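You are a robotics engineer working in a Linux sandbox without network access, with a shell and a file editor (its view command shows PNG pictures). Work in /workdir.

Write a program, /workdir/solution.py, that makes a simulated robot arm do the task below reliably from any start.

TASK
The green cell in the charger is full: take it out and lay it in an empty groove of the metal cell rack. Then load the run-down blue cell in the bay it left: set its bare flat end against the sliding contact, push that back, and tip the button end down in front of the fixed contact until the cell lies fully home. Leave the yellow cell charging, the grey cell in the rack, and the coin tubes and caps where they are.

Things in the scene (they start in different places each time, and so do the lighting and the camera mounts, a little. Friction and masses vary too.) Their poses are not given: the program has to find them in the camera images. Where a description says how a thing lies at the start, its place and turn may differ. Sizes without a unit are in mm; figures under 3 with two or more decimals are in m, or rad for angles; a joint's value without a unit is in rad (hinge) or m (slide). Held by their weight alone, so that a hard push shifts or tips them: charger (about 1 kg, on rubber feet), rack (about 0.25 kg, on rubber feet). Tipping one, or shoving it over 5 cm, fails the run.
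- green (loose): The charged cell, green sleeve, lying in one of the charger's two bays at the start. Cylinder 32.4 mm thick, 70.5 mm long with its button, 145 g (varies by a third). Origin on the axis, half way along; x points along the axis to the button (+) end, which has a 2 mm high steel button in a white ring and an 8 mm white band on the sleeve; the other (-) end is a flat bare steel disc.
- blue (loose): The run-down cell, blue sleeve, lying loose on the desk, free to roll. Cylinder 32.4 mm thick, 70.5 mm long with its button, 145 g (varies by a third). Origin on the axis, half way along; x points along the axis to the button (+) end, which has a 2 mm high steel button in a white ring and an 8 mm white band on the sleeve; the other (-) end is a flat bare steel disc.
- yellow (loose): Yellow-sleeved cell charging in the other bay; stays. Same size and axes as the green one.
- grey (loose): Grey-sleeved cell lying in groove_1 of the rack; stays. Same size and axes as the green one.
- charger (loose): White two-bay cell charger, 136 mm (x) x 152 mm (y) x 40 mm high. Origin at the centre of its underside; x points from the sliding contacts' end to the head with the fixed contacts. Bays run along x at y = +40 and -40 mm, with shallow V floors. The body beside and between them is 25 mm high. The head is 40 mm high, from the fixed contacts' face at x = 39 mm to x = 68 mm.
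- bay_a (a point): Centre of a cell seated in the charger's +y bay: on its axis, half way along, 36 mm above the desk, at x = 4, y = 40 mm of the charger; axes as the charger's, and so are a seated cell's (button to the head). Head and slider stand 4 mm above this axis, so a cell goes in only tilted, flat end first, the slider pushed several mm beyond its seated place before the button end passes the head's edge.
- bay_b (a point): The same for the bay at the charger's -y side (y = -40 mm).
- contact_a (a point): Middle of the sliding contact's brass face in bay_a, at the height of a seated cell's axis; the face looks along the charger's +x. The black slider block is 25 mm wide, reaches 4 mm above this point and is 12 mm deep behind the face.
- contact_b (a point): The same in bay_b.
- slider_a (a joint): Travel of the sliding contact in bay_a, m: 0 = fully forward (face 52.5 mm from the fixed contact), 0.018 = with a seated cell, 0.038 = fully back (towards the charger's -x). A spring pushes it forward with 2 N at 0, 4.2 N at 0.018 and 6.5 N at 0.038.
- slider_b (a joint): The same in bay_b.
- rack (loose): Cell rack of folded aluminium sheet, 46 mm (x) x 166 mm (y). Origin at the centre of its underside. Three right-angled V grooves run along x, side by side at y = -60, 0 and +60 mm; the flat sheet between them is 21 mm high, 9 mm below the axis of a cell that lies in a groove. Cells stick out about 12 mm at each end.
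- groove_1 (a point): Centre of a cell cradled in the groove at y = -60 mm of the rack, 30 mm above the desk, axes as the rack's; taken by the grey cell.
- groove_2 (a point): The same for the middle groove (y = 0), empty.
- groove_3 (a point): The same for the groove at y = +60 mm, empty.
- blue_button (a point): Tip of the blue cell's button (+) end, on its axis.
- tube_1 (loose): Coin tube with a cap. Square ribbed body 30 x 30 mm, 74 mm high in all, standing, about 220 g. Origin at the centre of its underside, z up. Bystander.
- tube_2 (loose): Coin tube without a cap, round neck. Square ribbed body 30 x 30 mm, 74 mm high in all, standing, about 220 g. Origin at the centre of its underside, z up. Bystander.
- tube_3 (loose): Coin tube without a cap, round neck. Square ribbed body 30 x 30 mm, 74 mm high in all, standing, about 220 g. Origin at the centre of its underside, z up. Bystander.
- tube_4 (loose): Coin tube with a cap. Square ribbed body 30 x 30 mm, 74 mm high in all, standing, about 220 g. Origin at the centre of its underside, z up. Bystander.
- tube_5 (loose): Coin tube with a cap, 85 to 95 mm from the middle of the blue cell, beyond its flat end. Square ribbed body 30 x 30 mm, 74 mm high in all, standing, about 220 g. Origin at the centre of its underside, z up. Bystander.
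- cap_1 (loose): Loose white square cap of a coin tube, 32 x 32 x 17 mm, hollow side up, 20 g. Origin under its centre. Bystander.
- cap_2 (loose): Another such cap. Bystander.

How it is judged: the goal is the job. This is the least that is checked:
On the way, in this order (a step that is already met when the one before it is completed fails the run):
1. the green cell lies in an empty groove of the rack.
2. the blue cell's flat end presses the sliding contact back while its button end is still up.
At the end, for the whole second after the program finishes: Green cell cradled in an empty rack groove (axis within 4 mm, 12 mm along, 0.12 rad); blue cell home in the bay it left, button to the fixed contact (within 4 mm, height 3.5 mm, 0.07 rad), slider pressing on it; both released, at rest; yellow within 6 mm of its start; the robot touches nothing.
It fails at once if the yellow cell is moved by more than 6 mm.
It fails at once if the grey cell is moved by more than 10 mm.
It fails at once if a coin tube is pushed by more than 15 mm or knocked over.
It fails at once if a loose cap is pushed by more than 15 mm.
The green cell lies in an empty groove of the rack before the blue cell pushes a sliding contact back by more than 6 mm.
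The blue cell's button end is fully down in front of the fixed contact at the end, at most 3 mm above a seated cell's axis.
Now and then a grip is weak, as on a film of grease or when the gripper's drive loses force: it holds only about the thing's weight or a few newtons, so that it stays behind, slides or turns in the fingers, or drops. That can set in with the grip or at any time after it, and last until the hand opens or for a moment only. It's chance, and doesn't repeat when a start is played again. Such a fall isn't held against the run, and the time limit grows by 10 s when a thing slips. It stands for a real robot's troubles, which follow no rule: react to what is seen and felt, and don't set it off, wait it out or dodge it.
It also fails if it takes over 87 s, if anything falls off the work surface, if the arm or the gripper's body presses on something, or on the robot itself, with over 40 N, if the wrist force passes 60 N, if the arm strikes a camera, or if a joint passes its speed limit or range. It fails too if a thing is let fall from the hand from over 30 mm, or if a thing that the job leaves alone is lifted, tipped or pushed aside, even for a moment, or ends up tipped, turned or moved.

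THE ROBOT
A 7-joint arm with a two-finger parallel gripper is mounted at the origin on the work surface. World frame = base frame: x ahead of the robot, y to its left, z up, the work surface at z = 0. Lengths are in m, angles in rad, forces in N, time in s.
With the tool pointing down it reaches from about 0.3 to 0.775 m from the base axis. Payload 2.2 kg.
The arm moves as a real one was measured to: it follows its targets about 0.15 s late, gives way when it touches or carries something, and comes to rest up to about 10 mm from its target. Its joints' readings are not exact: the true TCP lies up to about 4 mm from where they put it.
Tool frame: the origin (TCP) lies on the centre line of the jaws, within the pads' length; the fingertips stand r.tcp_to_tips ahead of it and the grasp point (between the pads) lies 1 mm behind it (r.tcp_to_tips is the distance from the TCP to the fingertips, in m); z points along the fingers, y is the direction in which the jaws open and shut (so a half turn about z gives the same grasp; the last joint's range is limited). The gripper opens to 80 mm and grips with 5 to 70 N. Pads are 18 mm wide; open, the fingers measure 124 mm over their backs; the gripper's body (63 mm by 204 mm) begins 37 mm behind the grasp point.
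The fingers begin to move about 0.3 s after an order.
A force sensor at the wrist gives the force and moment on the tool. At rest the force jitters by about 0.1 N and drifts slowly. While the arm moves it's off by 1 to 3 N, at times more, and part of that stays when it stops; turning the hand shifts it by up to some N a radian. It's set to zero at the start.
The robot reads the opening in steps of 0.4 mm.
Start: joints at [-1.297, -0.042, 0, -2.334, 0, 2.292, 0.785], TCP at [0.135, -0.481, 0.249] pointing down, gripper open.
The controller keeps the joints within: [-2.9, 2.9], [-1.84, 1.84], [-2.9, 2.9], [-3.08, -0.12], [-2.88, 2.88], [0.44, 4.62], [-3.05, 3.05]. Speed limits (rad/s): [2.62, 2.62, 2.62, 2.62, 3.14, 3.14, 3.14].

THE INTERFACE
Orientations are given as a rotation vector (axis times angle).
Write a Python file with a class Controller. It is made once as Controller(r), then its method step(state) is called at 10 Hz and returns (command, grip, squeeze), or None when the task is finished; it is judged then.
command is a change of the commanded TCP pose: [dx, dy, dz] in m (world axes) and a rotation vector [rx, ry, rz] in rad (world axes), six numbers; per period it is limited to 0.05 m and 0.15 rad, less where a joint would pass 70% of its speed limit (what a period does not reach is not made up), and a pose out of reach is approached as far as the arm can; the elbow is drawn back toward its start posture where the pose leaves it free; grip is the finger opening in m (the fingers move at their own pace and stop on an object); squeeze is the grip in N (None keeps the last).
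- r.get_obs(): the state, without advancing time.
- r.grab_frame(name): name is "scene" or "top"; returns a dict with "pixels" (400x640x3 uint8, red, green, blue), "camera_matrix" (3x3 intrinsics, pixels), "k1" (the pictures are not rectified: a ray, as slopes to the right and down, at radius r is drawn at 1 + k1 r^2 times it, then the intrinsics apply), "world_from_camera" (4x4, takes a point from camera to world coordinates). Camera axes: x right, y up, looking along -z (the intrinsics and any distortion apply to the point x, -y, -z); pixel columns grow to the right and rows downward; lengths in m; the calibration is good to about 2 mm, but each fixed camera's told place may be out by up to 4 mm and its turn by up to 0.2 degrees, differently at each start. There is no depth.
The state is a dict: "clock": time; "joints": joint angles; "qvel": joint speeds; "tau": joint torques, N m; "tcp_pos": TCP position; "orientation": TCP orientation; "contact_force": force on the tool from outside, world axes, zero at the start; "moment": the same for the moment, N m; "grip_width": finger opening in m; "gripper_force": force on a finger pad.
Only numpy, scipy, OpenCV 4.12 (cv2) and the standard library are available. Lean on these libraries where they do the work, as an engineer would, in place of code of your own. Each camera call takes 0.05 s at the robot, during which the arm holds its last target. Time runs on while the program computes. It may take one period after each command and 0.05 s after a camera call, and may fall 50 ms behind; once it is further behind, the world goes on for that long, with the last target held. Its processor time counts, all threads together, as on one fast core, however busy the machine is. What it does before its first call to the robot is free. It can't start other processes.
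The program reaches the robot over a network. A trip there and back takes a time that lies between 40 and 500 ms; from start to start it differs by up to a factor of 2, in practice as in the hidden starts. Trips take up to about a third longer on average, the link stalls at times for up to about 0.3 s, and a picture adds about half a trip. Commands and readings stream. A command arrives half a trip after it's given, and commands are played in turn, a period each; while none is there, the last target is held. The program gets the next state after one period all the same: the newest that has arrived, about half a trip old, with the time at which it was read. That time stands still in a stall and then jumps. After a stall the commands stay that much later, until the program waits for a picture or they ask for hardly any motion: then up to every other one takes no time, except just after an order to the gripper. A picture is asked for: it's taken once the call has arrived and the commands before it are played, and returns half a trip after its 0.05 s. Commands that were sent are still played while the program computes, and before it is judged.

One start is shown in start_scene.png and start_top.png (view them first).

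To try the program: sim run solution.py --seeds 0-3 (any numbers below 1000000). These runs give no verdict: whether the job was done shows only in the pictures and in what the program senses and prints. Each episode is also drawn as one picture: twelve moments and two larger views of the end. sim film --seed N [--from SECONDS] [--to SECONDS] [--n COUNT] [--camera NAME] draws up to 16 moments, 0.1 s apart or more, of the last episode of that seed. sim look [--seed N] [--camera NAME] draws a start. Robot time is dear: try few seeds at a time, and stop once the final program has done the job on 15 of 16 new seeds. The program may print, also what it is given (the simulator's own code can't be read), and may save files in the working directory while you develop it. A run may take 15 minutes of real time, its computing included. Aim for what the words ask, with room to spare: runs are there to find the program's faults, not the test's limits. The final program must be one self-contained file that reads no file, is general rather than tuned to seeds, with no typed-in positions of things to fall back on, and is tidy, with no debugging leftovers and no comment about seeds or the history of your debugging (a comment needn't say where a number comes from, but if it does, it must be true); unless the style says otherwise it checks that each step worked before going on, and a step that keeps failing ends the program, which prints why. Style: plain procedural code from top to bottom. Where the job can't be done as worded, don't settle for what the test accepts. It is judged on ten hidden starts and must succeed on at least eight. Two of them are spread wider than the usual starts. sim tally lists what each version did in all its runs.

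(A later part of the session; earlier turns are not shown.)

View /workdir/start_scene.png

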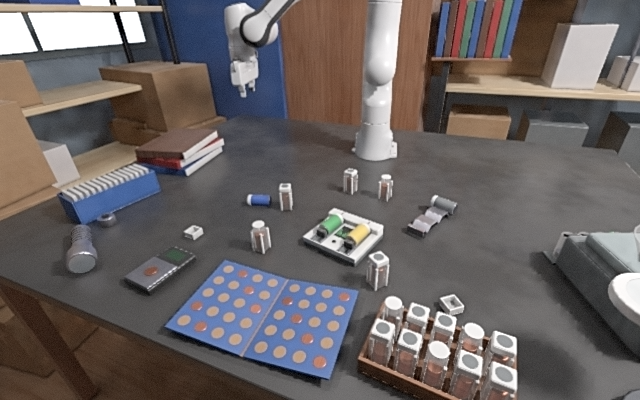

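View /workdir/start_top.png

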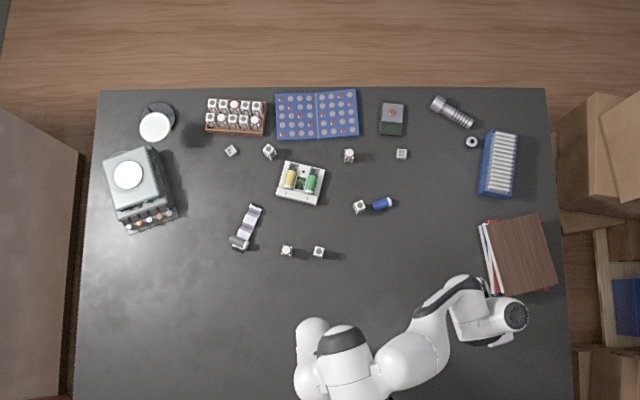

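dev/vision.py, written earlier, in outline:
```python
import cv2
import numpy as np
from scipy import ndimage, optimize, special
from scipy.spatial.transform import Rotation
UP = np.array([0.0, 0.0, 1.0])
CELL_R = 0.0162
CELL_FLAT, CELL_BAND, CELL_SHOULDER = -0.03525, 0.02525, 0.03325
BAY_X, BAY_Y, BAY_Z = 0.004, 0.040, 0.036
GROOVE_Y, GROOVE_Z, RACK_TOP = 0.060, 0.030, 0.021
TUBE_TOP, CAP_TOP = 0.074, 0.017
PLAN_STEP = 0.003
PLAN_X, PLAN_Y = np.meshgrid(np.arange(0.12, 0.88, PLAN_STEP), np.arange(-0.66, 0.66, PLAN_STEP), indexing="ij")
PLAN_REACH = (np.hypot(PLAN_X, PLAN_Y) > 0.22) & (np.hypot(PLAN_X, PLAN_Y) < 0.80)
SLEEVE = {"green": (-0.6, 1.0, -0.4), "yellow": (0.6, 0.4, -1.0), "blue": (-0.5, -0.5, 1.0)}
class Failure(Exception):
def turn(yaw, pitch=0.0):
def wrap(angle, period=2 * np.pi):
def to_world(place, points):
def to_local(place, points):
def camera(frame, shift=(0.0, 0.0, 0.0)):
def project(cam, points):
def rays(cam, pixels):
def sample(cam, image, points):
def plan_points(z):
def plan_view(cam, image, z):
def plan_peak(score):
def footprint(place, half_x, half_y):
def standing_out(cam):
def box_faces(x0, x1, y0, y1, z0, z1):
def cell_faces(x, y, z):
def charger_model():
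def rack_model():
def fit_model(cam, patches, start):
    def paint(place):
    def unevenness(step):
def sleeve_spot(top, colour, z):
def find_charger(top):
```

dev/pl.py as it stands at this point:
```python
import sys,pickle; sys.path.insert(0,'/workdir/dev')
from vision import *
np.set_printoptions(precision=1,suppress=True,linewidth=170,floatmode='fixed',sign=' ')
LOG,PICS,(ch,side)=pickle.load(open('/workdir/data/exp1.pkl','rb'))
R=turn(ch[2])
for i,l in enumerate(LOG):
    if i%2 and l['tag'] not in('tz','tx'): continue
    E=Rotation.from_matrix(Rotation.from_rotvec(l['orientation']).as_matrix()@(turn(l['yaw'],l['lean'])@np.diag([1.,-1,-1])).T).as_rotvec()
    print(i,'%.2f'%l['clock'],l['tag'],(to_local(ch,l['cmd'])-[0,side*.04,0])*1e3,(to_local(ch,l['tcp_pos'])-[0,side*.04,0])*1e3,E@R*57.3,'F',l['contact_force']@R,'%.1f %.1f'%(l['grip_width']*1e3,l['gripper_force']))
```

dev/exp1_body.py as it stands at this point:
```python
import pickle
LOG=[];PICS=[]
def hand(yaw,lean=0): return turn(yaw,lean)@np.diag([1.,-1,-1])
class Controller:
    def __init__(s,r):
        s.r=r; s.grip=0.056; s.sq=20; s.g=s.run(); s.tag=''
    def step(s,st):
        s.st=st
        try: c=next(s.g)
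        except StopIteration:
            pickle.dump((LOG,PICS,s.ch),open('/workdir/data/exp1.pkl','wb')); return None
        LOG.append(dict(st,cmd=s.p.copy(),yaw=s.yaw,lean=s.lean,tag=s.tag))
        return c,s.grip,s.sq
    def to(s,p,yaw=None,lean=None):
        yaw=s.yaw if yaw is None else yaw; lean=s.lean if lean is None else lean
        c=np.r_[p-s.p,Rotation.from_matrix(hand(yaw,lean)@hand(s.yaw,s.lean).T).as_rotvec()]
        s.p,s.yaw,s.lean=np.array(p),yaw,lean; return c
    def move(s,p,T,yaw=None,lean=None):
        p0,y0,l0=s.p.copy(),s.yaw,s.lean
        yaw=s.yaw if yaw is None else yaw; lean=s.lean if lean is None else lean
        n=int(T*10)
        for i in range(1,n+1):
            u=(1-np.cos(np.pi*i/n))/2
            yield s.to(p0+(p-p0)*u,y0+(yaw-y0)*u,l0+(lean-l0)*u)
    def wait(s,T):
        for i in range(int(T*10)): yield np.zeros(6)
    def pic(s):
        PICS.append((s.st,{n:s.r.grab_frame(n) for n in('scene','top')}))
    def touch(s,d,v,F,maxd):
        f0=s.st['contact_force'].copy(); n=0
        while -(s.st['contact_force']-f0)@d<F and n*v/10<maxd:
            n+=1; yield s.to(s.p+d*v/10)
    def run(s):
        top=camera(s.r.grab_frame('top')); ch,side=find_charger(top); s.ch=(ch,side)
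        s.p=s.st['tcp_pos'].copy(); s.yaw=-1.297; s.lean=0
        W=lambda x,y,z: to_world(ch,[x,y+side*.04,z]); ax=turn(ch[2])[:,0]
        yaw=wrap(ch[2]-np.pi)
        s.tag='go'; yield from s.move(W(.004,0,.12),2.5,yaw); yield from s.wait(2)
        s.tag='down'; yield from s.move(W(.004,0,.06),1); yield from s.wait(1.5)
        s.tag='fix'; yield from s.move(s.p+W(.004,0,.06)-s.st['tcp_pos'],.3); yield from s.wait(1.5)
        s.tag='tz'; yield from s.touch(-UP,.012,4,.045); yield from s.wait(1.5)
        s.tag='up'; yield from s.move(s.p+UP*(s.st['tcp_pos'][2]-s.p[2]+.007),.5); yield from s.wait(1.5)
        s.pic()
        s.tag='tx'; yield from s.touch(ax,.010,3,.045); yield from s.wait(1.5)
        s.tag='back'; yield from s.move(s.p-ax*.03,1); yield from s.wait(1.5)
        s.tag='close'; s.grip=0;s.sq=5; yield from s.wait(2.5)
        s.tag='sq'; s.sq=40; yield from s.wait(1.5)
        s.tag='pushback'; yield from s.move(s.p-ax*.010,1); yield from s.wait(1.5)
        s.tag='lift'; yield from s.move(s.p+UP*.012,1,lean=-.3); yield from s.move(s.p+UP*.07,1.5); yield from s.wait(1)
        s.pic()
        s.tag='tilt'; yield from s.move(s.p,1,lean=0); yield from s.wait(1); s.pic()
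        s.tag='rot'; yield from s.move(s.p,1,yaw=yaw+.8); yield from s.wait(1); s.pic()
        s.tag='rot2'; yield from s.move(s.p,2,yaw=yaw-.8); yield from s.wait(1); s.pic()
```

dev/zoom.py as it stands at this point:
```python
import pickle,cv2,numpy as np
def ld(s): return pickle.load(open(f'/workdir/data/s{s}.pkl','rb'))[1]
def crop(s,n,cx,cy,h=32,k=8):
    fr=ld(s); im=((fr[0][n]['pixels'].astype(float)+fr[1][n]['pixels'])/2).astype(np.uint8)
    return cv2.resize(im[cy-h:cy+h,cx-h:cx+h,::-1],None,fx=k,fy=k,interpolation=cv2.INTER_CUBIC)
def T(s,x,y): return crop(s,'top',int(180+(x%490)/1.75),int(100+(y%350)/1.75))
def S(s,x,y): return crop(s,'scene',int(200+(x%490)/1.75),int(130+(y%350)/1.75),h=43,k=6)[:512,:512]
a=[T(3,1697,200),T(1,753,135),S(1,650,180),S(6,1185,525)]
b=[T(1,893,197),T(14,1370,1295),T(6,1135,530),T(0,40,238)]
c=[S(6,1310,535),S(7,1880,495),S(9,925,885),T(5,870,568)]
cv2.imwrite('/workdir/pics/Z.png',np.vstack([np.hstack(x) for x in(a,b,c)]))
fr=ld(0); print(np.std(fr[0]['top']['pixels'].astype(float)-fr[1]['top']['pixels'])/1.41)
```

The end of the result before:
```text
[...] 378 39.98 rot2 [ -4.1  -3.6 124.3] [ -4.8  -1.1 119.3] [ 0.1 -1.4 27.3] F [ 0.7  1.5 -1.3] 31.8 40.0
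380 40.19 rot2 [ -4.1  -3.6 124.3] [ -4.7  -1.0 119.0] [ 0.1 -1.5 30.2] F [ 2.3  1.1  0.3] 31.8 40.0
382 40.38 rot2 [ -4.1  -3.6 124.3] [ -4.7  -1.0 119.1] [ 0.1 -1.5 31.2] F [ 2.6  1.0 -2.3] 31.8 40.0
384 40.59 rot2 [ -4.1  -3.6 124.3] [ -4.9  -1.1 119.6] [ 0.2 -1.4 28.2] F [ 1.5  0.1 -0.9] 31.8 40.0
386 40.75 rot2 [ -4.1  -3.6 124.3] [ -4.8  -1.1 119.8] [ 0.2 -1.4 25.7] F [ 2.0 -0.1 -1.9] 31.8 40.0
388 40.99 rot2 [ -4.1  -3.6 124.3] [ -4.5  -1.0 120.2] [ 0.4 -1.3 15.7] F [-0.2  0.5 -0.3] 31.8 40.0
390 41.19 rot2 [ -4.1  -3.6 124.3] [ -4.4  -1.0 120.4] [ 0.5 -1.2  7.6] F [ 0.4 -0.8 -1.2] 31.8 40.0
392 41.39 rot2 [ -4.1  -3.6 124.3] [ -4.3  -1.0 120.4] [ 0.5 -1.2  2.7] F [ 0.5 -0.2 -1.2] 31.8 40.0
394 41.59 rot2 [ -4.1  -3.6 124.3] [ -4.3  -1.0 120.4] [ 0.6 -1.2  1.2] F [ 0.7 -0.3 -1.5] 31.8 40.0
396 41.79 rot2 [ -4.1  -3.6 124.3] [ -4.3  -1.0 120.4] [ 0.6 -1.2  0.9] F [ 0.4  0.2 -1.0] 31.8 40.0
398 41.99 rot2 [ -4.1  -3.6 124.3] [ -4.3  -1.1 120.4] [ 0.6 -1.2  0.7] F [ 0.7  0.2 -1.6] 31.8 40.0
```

```bash
cd /workdir; python3 - <<'E'
import sys,pickle; sys.path.insert(0,'/workdir/dev')
from vision import *
LOG,PICS,(ch,side)=pickle.load(open('/workdir/data/exp1.pkl','rb'))
rows=[]
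for n in('scene','top'):
    row=[]
    for st,fr in PICS:
        cam=camera(fr[n]); c=project(cam,st['tcp_pos']).astype(int); h=40
        row.append(cv2.resize(fr[n]['pixels'][c[1]-h:c[1]+h,c[0]-h:c[0]+h,::-1],None,fx=5,fy=5,interpolation=cv2.INTER_CUBIC))
    rows.append(np.hstack(row))
cv2.imwrite('/workdir/pics/Z.png',np.vstack(rows))
E
python3 - <<'E'
b=open('/workdir/dev/exp1_body.py').read()
b=b[:b.index('    def run(s)')].replace('exp1.pkl','exp2.pkl')+'''    def run(s):
        s.ch=None; rng=np.random.default_rng(0)
        s.p=s.st['tcp_pos'].copy(); s.yaw=-1.297; s.lean=0
        for P,yaw in (([.40,-.35,.15],-1.0),([.62,-.05,.15],.2),([.48,.05,.15],-.3),([.55,.33,.15],1.8),([.36,.3,.15],0)):
            P=np.array(P); s.tag='go'; yield from s.move(P,2.0,yaw,0); yield from s.wait(1.2)
            s.tag='m'
            for k in range(7):
                d=[[0,0,-.025],[0,0,.02],[.03,0,0],[-.02,0,0]][k] if k<4 else rng.uniform(-.025,.025,3)
                yield from s.move(P+d,.9,yaw+(k>=4)*rng.uniform(-.1,.1),(k>=4)*rng.uniform(-.3,.3)); yield from s.wait(1.0)
'''
open('/workdir/dev/exp2.py','w').write(open('/workdir/dev/vision.py').read()+b)
E
sim run dev/exp2.py --seeds 3
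```

View /workdir/pics/Z.png

```text
seed 3: ran (83.95 s)
  peaks (forces smoothed over 0.04 s; joint_speed as a share of its limit): {'wrist_N': 0.94, 'joint_speed': 0.65}
seed 3 drawn, picture: /workdir/pics/film_20_3.png
1 run
```

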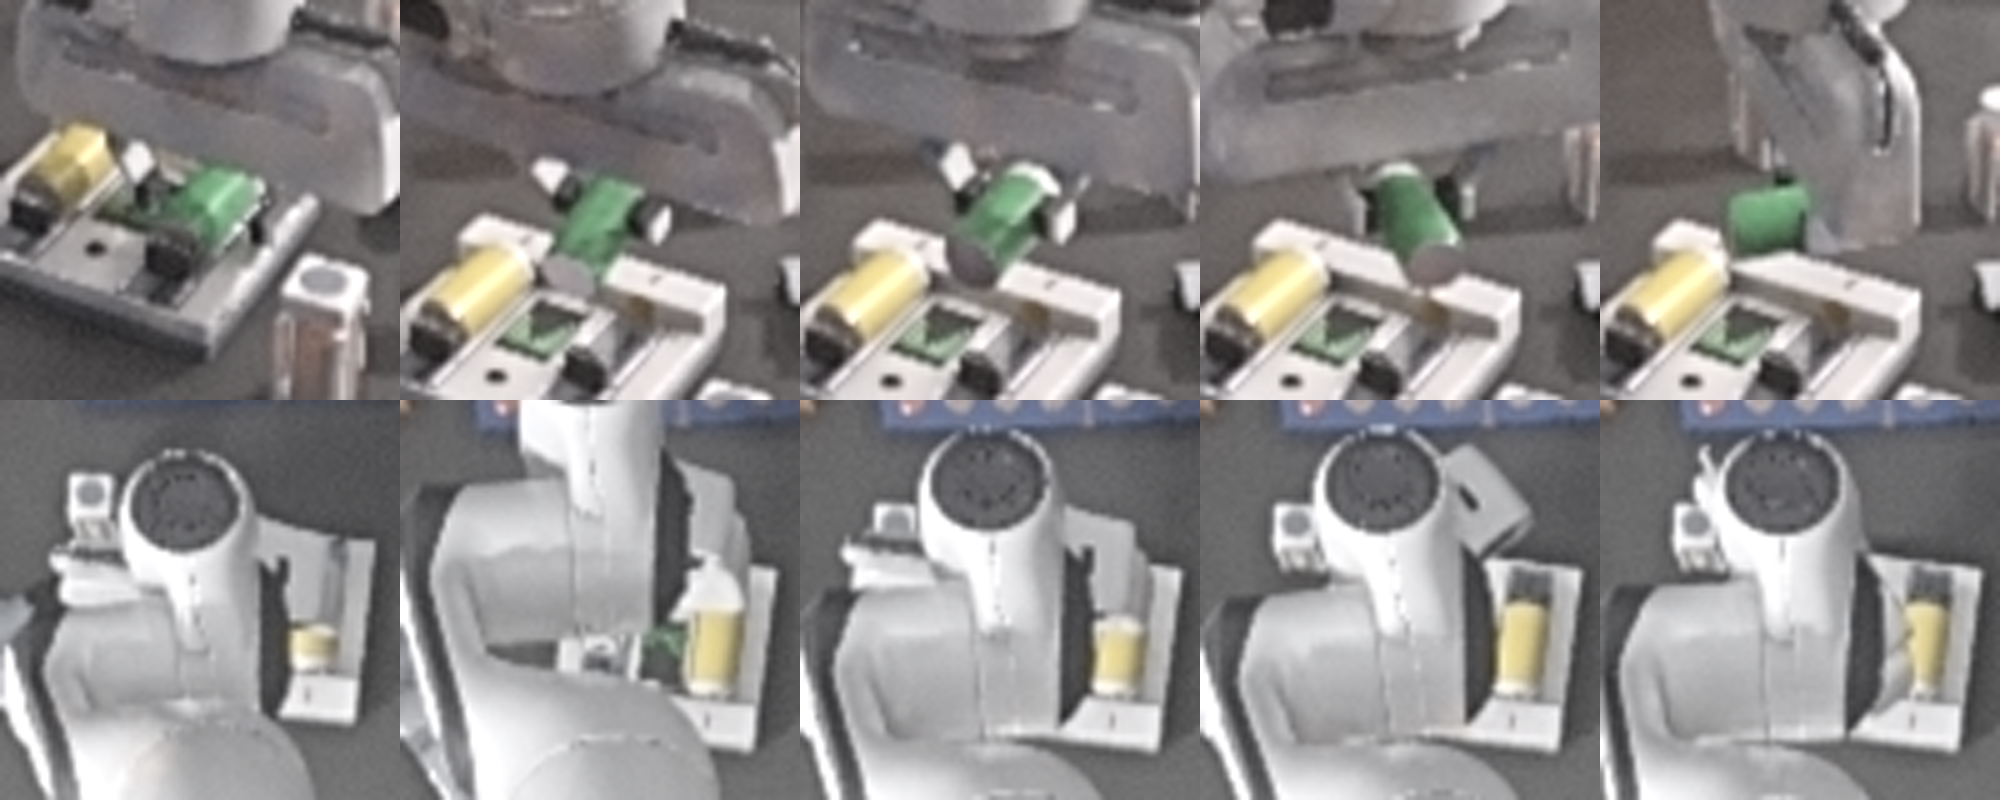

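```bash
cd /workdir; cat > dev/ident.py <<'E'
import sys,pickle; sys.path.insert(0,'/workdir/dev')
from vision import *
np.set_printoptions(precision=2,suppress=True,linewidth=190,floatmode='fixed',sign=' ')
DH=[(0,.333,0),(0,0,-1),(0,.316,1),(.0825,0,1),(-.0825,.384,-1),(0,0,1),(.088,0,1)]
def fk(q):
    R=np.eye(3);p=np.zeros(3);Z=[];P=[]
    for (a,d,al),t in zip(DH,q):
        p=p+R[:,0]*a; R=R@Rotation.from_rotvec([al*np.pi/2,0,0]).as_matrix()@turn(t); p=p+R[:,2]*d; Z.append(R[:,2]);P.append(p)
    p=p+R[:,2]*.2104
    return p,np.vstack([np.cross(Z,p-np.array(P)).T,np.array(Z).T])
LOG=pickle.load(open('/workdir/data/exp2.pkl','rb'))[0]
print(fk(LOG[100]['joints'])[0]*1e3,LOG[100]['tcp_pos']*1e3)
def err(l): return np.r_[l['cmd']-l['tcp_pos'],Rotation.from_matrix(turn(l['yaw'],l['lean'])@np.diag([1.,-1,-1])@Rotation.from_rotvec(l['orientation']).as_matrix().T).as_rotvec()]
Q=np.array([l['joints'] for l in LOG])
idx=[i for i in range(12,len(LOG)-2) if np.allclose(LOG[i]['cmd'],LOG[i-9]['cmd']) and not np.allclose(LOG[i]['cmd'],LOG[i+1]['cmd'])]
D=[];prev=0
for i in idx:
    l=dict(LOG[i+3],cmd=LOG[i]['cmd'],yaw=LOG[i]['yaw'],lean=LOG[i]['lean']); J=fk(l['joints'])[1]; e=err(l)
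    K=J.T@np.diag([750,750,750,15,15,15])@J+np.diag([40,30,50,25,35,25,10])
    dq=np.linalg.pinv(J)@e
    print(i,'e',e[:3]*1e3,e[3:]*57.3,'mv',(Q[i+3]-Q[prev])*10,'tau',K@dq); D.append((l['joints'],J,e,Q[i+3]-Q[prev],l['tag'])); prev=i+3
pickle.dump(D,open('/workdir/data/D.pkl','wb'))
E
python3 dev/ident.py
```

```text
[ 383.43 -352.06  147.11] [ 383.41 -352.06  146.31]
31 e [ 4.89 -3.40 -1.75] [-0.74 -0.69 -0.25] mv [ 4.34  2.57  1.41  0.43 -0.46  1.96  3.08] tau [ 0.32 -0.00  0.13  2.03 -0.16  1.66  0.17]
50 e [ 4.94 -2.41 -2.01] [-0.47 -1.10 -0.34] mv [ 0.67  0.54 -0.67  0.00 -0.00  0.53  0.00] tau [ 0.45  0.02  0.68  1.78  0.43  1.70  0.10]
69 e [-0.81  3.08  3.30] [ 0.90  0.05  0.16] mv [ 0.28 -0.76 -0.26  0.12  0.13 -0.57 -0.00] tau [ 0.60 -1.09  1.09 -0.11  0.79 -0.86 -0.20]
88 e [ 4.34 -0.92 -1.25] [ 0.32 -0.25 -0.97] mv [ 0.44  0.74 -0.09  0.63  0.05 -0.00  0.11] tau [ 0.62  0.36  0.76  1.36  0.71  0.48  0.36]
107 e [-0.46  0.73  2.99] [-0.37 -1.71  0.39] mv [-0.13 -0.61 -0.43 -0.99  0.05  0.12 -0.34] tau [-0.14 -1.95  0.53  0.36  0.83  1.27 -0.37]
126 e [-0.47  1.07  4.09] [-1.32 -1.11 -0.25] mv [ 0.78 -0.73 -0.19 -1.24 -1.71  2.37  2.99] tau [ 0.40 -2.40 -0.26  0.76 -0.99  1.46  0.39]
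145 e [ 2.31 -0.52 -1.06] [ 1.24  0.09  0.41] mv [-0.59  0.52  0.10  0.27  1.58 -0.95 -3.49] tau [ 0.17  0.65  1.11  0.69  1.08 -0.53 -0.43]
164 e [ 4.40 -4.60 -2.18] [-1.39 -0.41 -0.30] mv [ 0.03  0.43 -0.05  0.29 -0.01  0.49  1.35] tau [ 0.21  0.02 -0.88  2.25 -0.98  1.83  0.37]
196 e [ 2.22  2.29  0.29] [ 0.57  0.80  0.54] mv [ 4.67  2.12  1.92  4.25 -0.85 -2.82 -5.62] tau [ 1.16  0.20  1.73  0.98  0.46 -0.48 -0.29]
215 e [ 7.09  1.87 -2.24] [ 0.50 -1.07  0.52] mv [ 0.85  0.36 -0.89  0.05  0.49  0.05 -0.32] tau [ 1.10  0.19  1.72  2.20  0.37  1.76 -0.27]
234 e [-2.23  2.74  3.20] [ 0.64  0.70  0.53] mv [ 0.33 -0.59 -0.34  0.19  0.29 -0.45 -0.20] tau [ 1.13 -1.17  1.81  0.09  0.58 -0.89 -0.30]
253 e [ 2.96  2.40 -0.83] [ 0.61  0.86  0.55] mv [ 0.21  0.90 -0.18  0.99  0.08 -0.06 -0.02] tau [ 1.25  0.73  1.86  1.02  0.48 -0.53 -0.29]
272 e [-0.64  2.31  2.98] [ 0.52 -1.41  0.50] mv [ 0.01 -0.96 -0.09 -1.61  0.06  0.25 -0.09] tau [ 0.91 -2.07  1.62  0.38  0.54  1.20 -0.28]
291 e [ 2.43 -0.28 -0.68] [-0.48  1.11  1.06] mv [ 0.01  0.36 -0.22  1.20  0.00 -1.50 -0.18] tau [ 0.44  0.76  0.11  0.98 -0.78 -0.65 -0.34]
310 e [-0.86  3.84  3.16] [ 0.63 -1.41 -1.00] mv [ 0.43 -0.44  0.08 -0.76  0.21  1.41  0.35] tau [ 1.49 -2.22  1.85  0.40  1.07  1.20  0.37]
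329 e [-1.18  1.96  4.27] [ 0.61 -1.49  0.40] mv [-0.52 -0.09  0.27 -1.81  0.88  3.54 -0.87] tau [ 0.33 -2.59  2.04  0.68  0.84  1.32 -0.35]
361 e [-4.63  2.31  4.78] [-0.24  0.39 -0.55] mv [ 2.28 -2.65 -0.51 -3.14 -0.70 -1.44  7.06] tau [ 1.09 -1.62  0.91 -0.63 -0.10 -0.93  0.36]
380 e [ 4.81  3.37 -1.89] [-0.06 -1.19 -0.52] mv [-0.00  0.31  0.00 -0.14 -0.00  0.17  0.00] tau [ 1.14 -0.10  0.97  1.81  0.01  1.73  0.33]
399 e [-2.20  2.12  3.48] [-0.32  0.55 -0.53] mv [ 0.00 -0.87  0.00  0.10 -0.00 -0.66  0.01] tau [ 0.88 -1.16  0.78  0.18 -0.16 -0.77  0.36]
418 e [ 4.36  0.57 -0.99] [-0.19 -0.08 -0.47] mv [-0.01  0.95  0.00  0.84  0.00 -0.00  0.00] tau [ 0.03  0.13 -0.16  1.67 -0.11  0.63  0.26]
437 e [-0.11  2.33  2.95] [-0.12 -1.60 -0.49] mv [ 0.00 -0.91  0.05 -1.35 -0.00  0.18  0.05] tau [ 0.86 -1.92  0.76  0.77 -0.14  1.39  0.34]
456 e [ 1.95  2.06 -0.25] [ 1.10  1.06  0.40] mv [-0.42  0.57 -0.02  1.10  0.34 -1.63 -1.13] tau [ 0.58  0.44  1.07  0.95  1.11 -0.61 -0.43]
475 e [-0.29  1.45  3.76] [-0.44 -1.68 -0.23] mv [ 0.28 -0.34  0.10 -1.51 -0.69  2.69  2.23] tau [ 0.71 -2.21  0.32  0.85 -0.83  1.44  0.36]
494 e [ 1.96  4.46 -0.74] [ 0.87  1.05  0.50] mv [ 0.01  0.35  0.16  0.91  0.37 -1.31 -1.73] tau [ 1.52  0.55  2.12  0.99  1.11 -0.52 -0.40]
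526 e [ 0.55  3.66  0.63] [-0.07  0.92  1.86] mv [  2.68   3.56   1.69   5.75  -1.48  -1.57 -14.66] tau [ 1.65  0.02  2.43  1.18  0.07 -0.42 -0.83]
545 e [ 4.97  6.36 -2.23] [ 0.98 -0.59  1.84] mv [ 0.91  0.32 -0.98  0.03  0.59  0.05 -0.37] tau [ 1.62  0.19  2.44  2.39 -0.02  1.81 -0.80]
564 e [-3.15  1.59  3.08] [ 0.03  0.93  1.86] mv [ 0.35 -0.57 -0.36  0.19  0.32 -0.42 -0.21] tau [ 1.63 -1.15  2.52  0.30  0.22 -0.85 -0.83]
583 e [ 1.57  3.97 -1.07] [ 0.06  1.10  1.85] mv [ 0.03  0.80 -0.27  0.86  0.12 -0.03 -0.30] tau [ 1.48  0.87  2.44  1.18  0.20 -0.50 -0.84]
602 e [-1.83  2.31  2.84] [ 1.00 -0.92  0.31] mv [ 0.37 -0.81 -0.00 -1.38  0.08  0.18  0.07] tau [ 1.39 -2.06  1.79  0.54  0.39  1.23 -0.14]
621 e [ 2.00  3.52 -1.21] [-0.23  0.93  1.98] mv [ 0.00  1.03 -0.04  1.69  0.00 -0.28 -0.28] tau [ 1.25  0.93  1.93  1.24 -0.13 -0.49 -0.86]
640 e [-2.08  2.45  3.30] [ 1.82 -0.74  1.63] mv [-0.48 -0.39  0.36 -0.86  1.27  0.37 -1.06] tau [ 1.33 -2.37  3.11  0.62  0.86  1.20 -0.92]
659 e [-5.35  1.19  4.53] [ 1.32  0.32  1.79] mv [-1.63 -0.17  0.81 -0.05  1.64  0.00 -2.45] tau [ 1.51 -2.06  3.45 -0.28  0.92 -0.85 -0.92]
691 e [-3.31 -0.93  4.69] [-0.44  0.08  0.78] mv [ 4.74 -4.18 -2.38 -6.68 -2.40  2.38 22.87] tau [ 0.81 -1.66  0.71 -0.11 -0.66 -0.72 -0.19]
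710 e [ 3.83  4.89 -1.89] [ 0.50 -1.16  0.83] mv [-0.42  0.33  0.42 -0.14  0.00  0.19  0.00] tau [ 0.80 -0.21  0.73  2.28 -0.56  1.89 -0.23]
729 e [-0.90 -0.40  3.47] [-0.96 -0.11  0.96] mv [-0.19 -0.90  0.18  0.10 -0.00 -0.70  0.02] tau [ 0.44 -1.19  0.36  0.62 -1.24 -0.59 -0.17]
748 e [ 4.92  3.64 -1.35] [-0.09 -0.70  2.47] mv [-0.38  0.81  0.01  0.63 -0.04 -0.00 -0.07] tau [ 0.61 -0.01  0.65  2.34 -1.14  1.25 -0.94]
767 e [-0.63  2.44  3.00] [ 0.50 -1.74  1.04] mv [ 0.10 -0.64  0.50 -0.99 -0.00  0.15  0.35] tau [ 1.24 -2.01  1.16  1.24 -1.09  1.57 -0.18]
786 e [ 0.24  3.13  1.06] [ 0.54  1.30  1.73] mv [-0.34 -0.01 -0.27  0.79  0.63 -1.57 -1.81] tau [ 1.15 -0.19  1.39  1.32  0.83 -0.49 -0.96]
805 e [-1.06  2.55  3.77] [ 0.62 -1.65  1.13] mv [ 0.16 -0.40  0.22 -0.88 -2.68  2.15  4.25] tau [ 1.33 -2.30  1.33  1.40 -1.25  1.67 -0.15]
```

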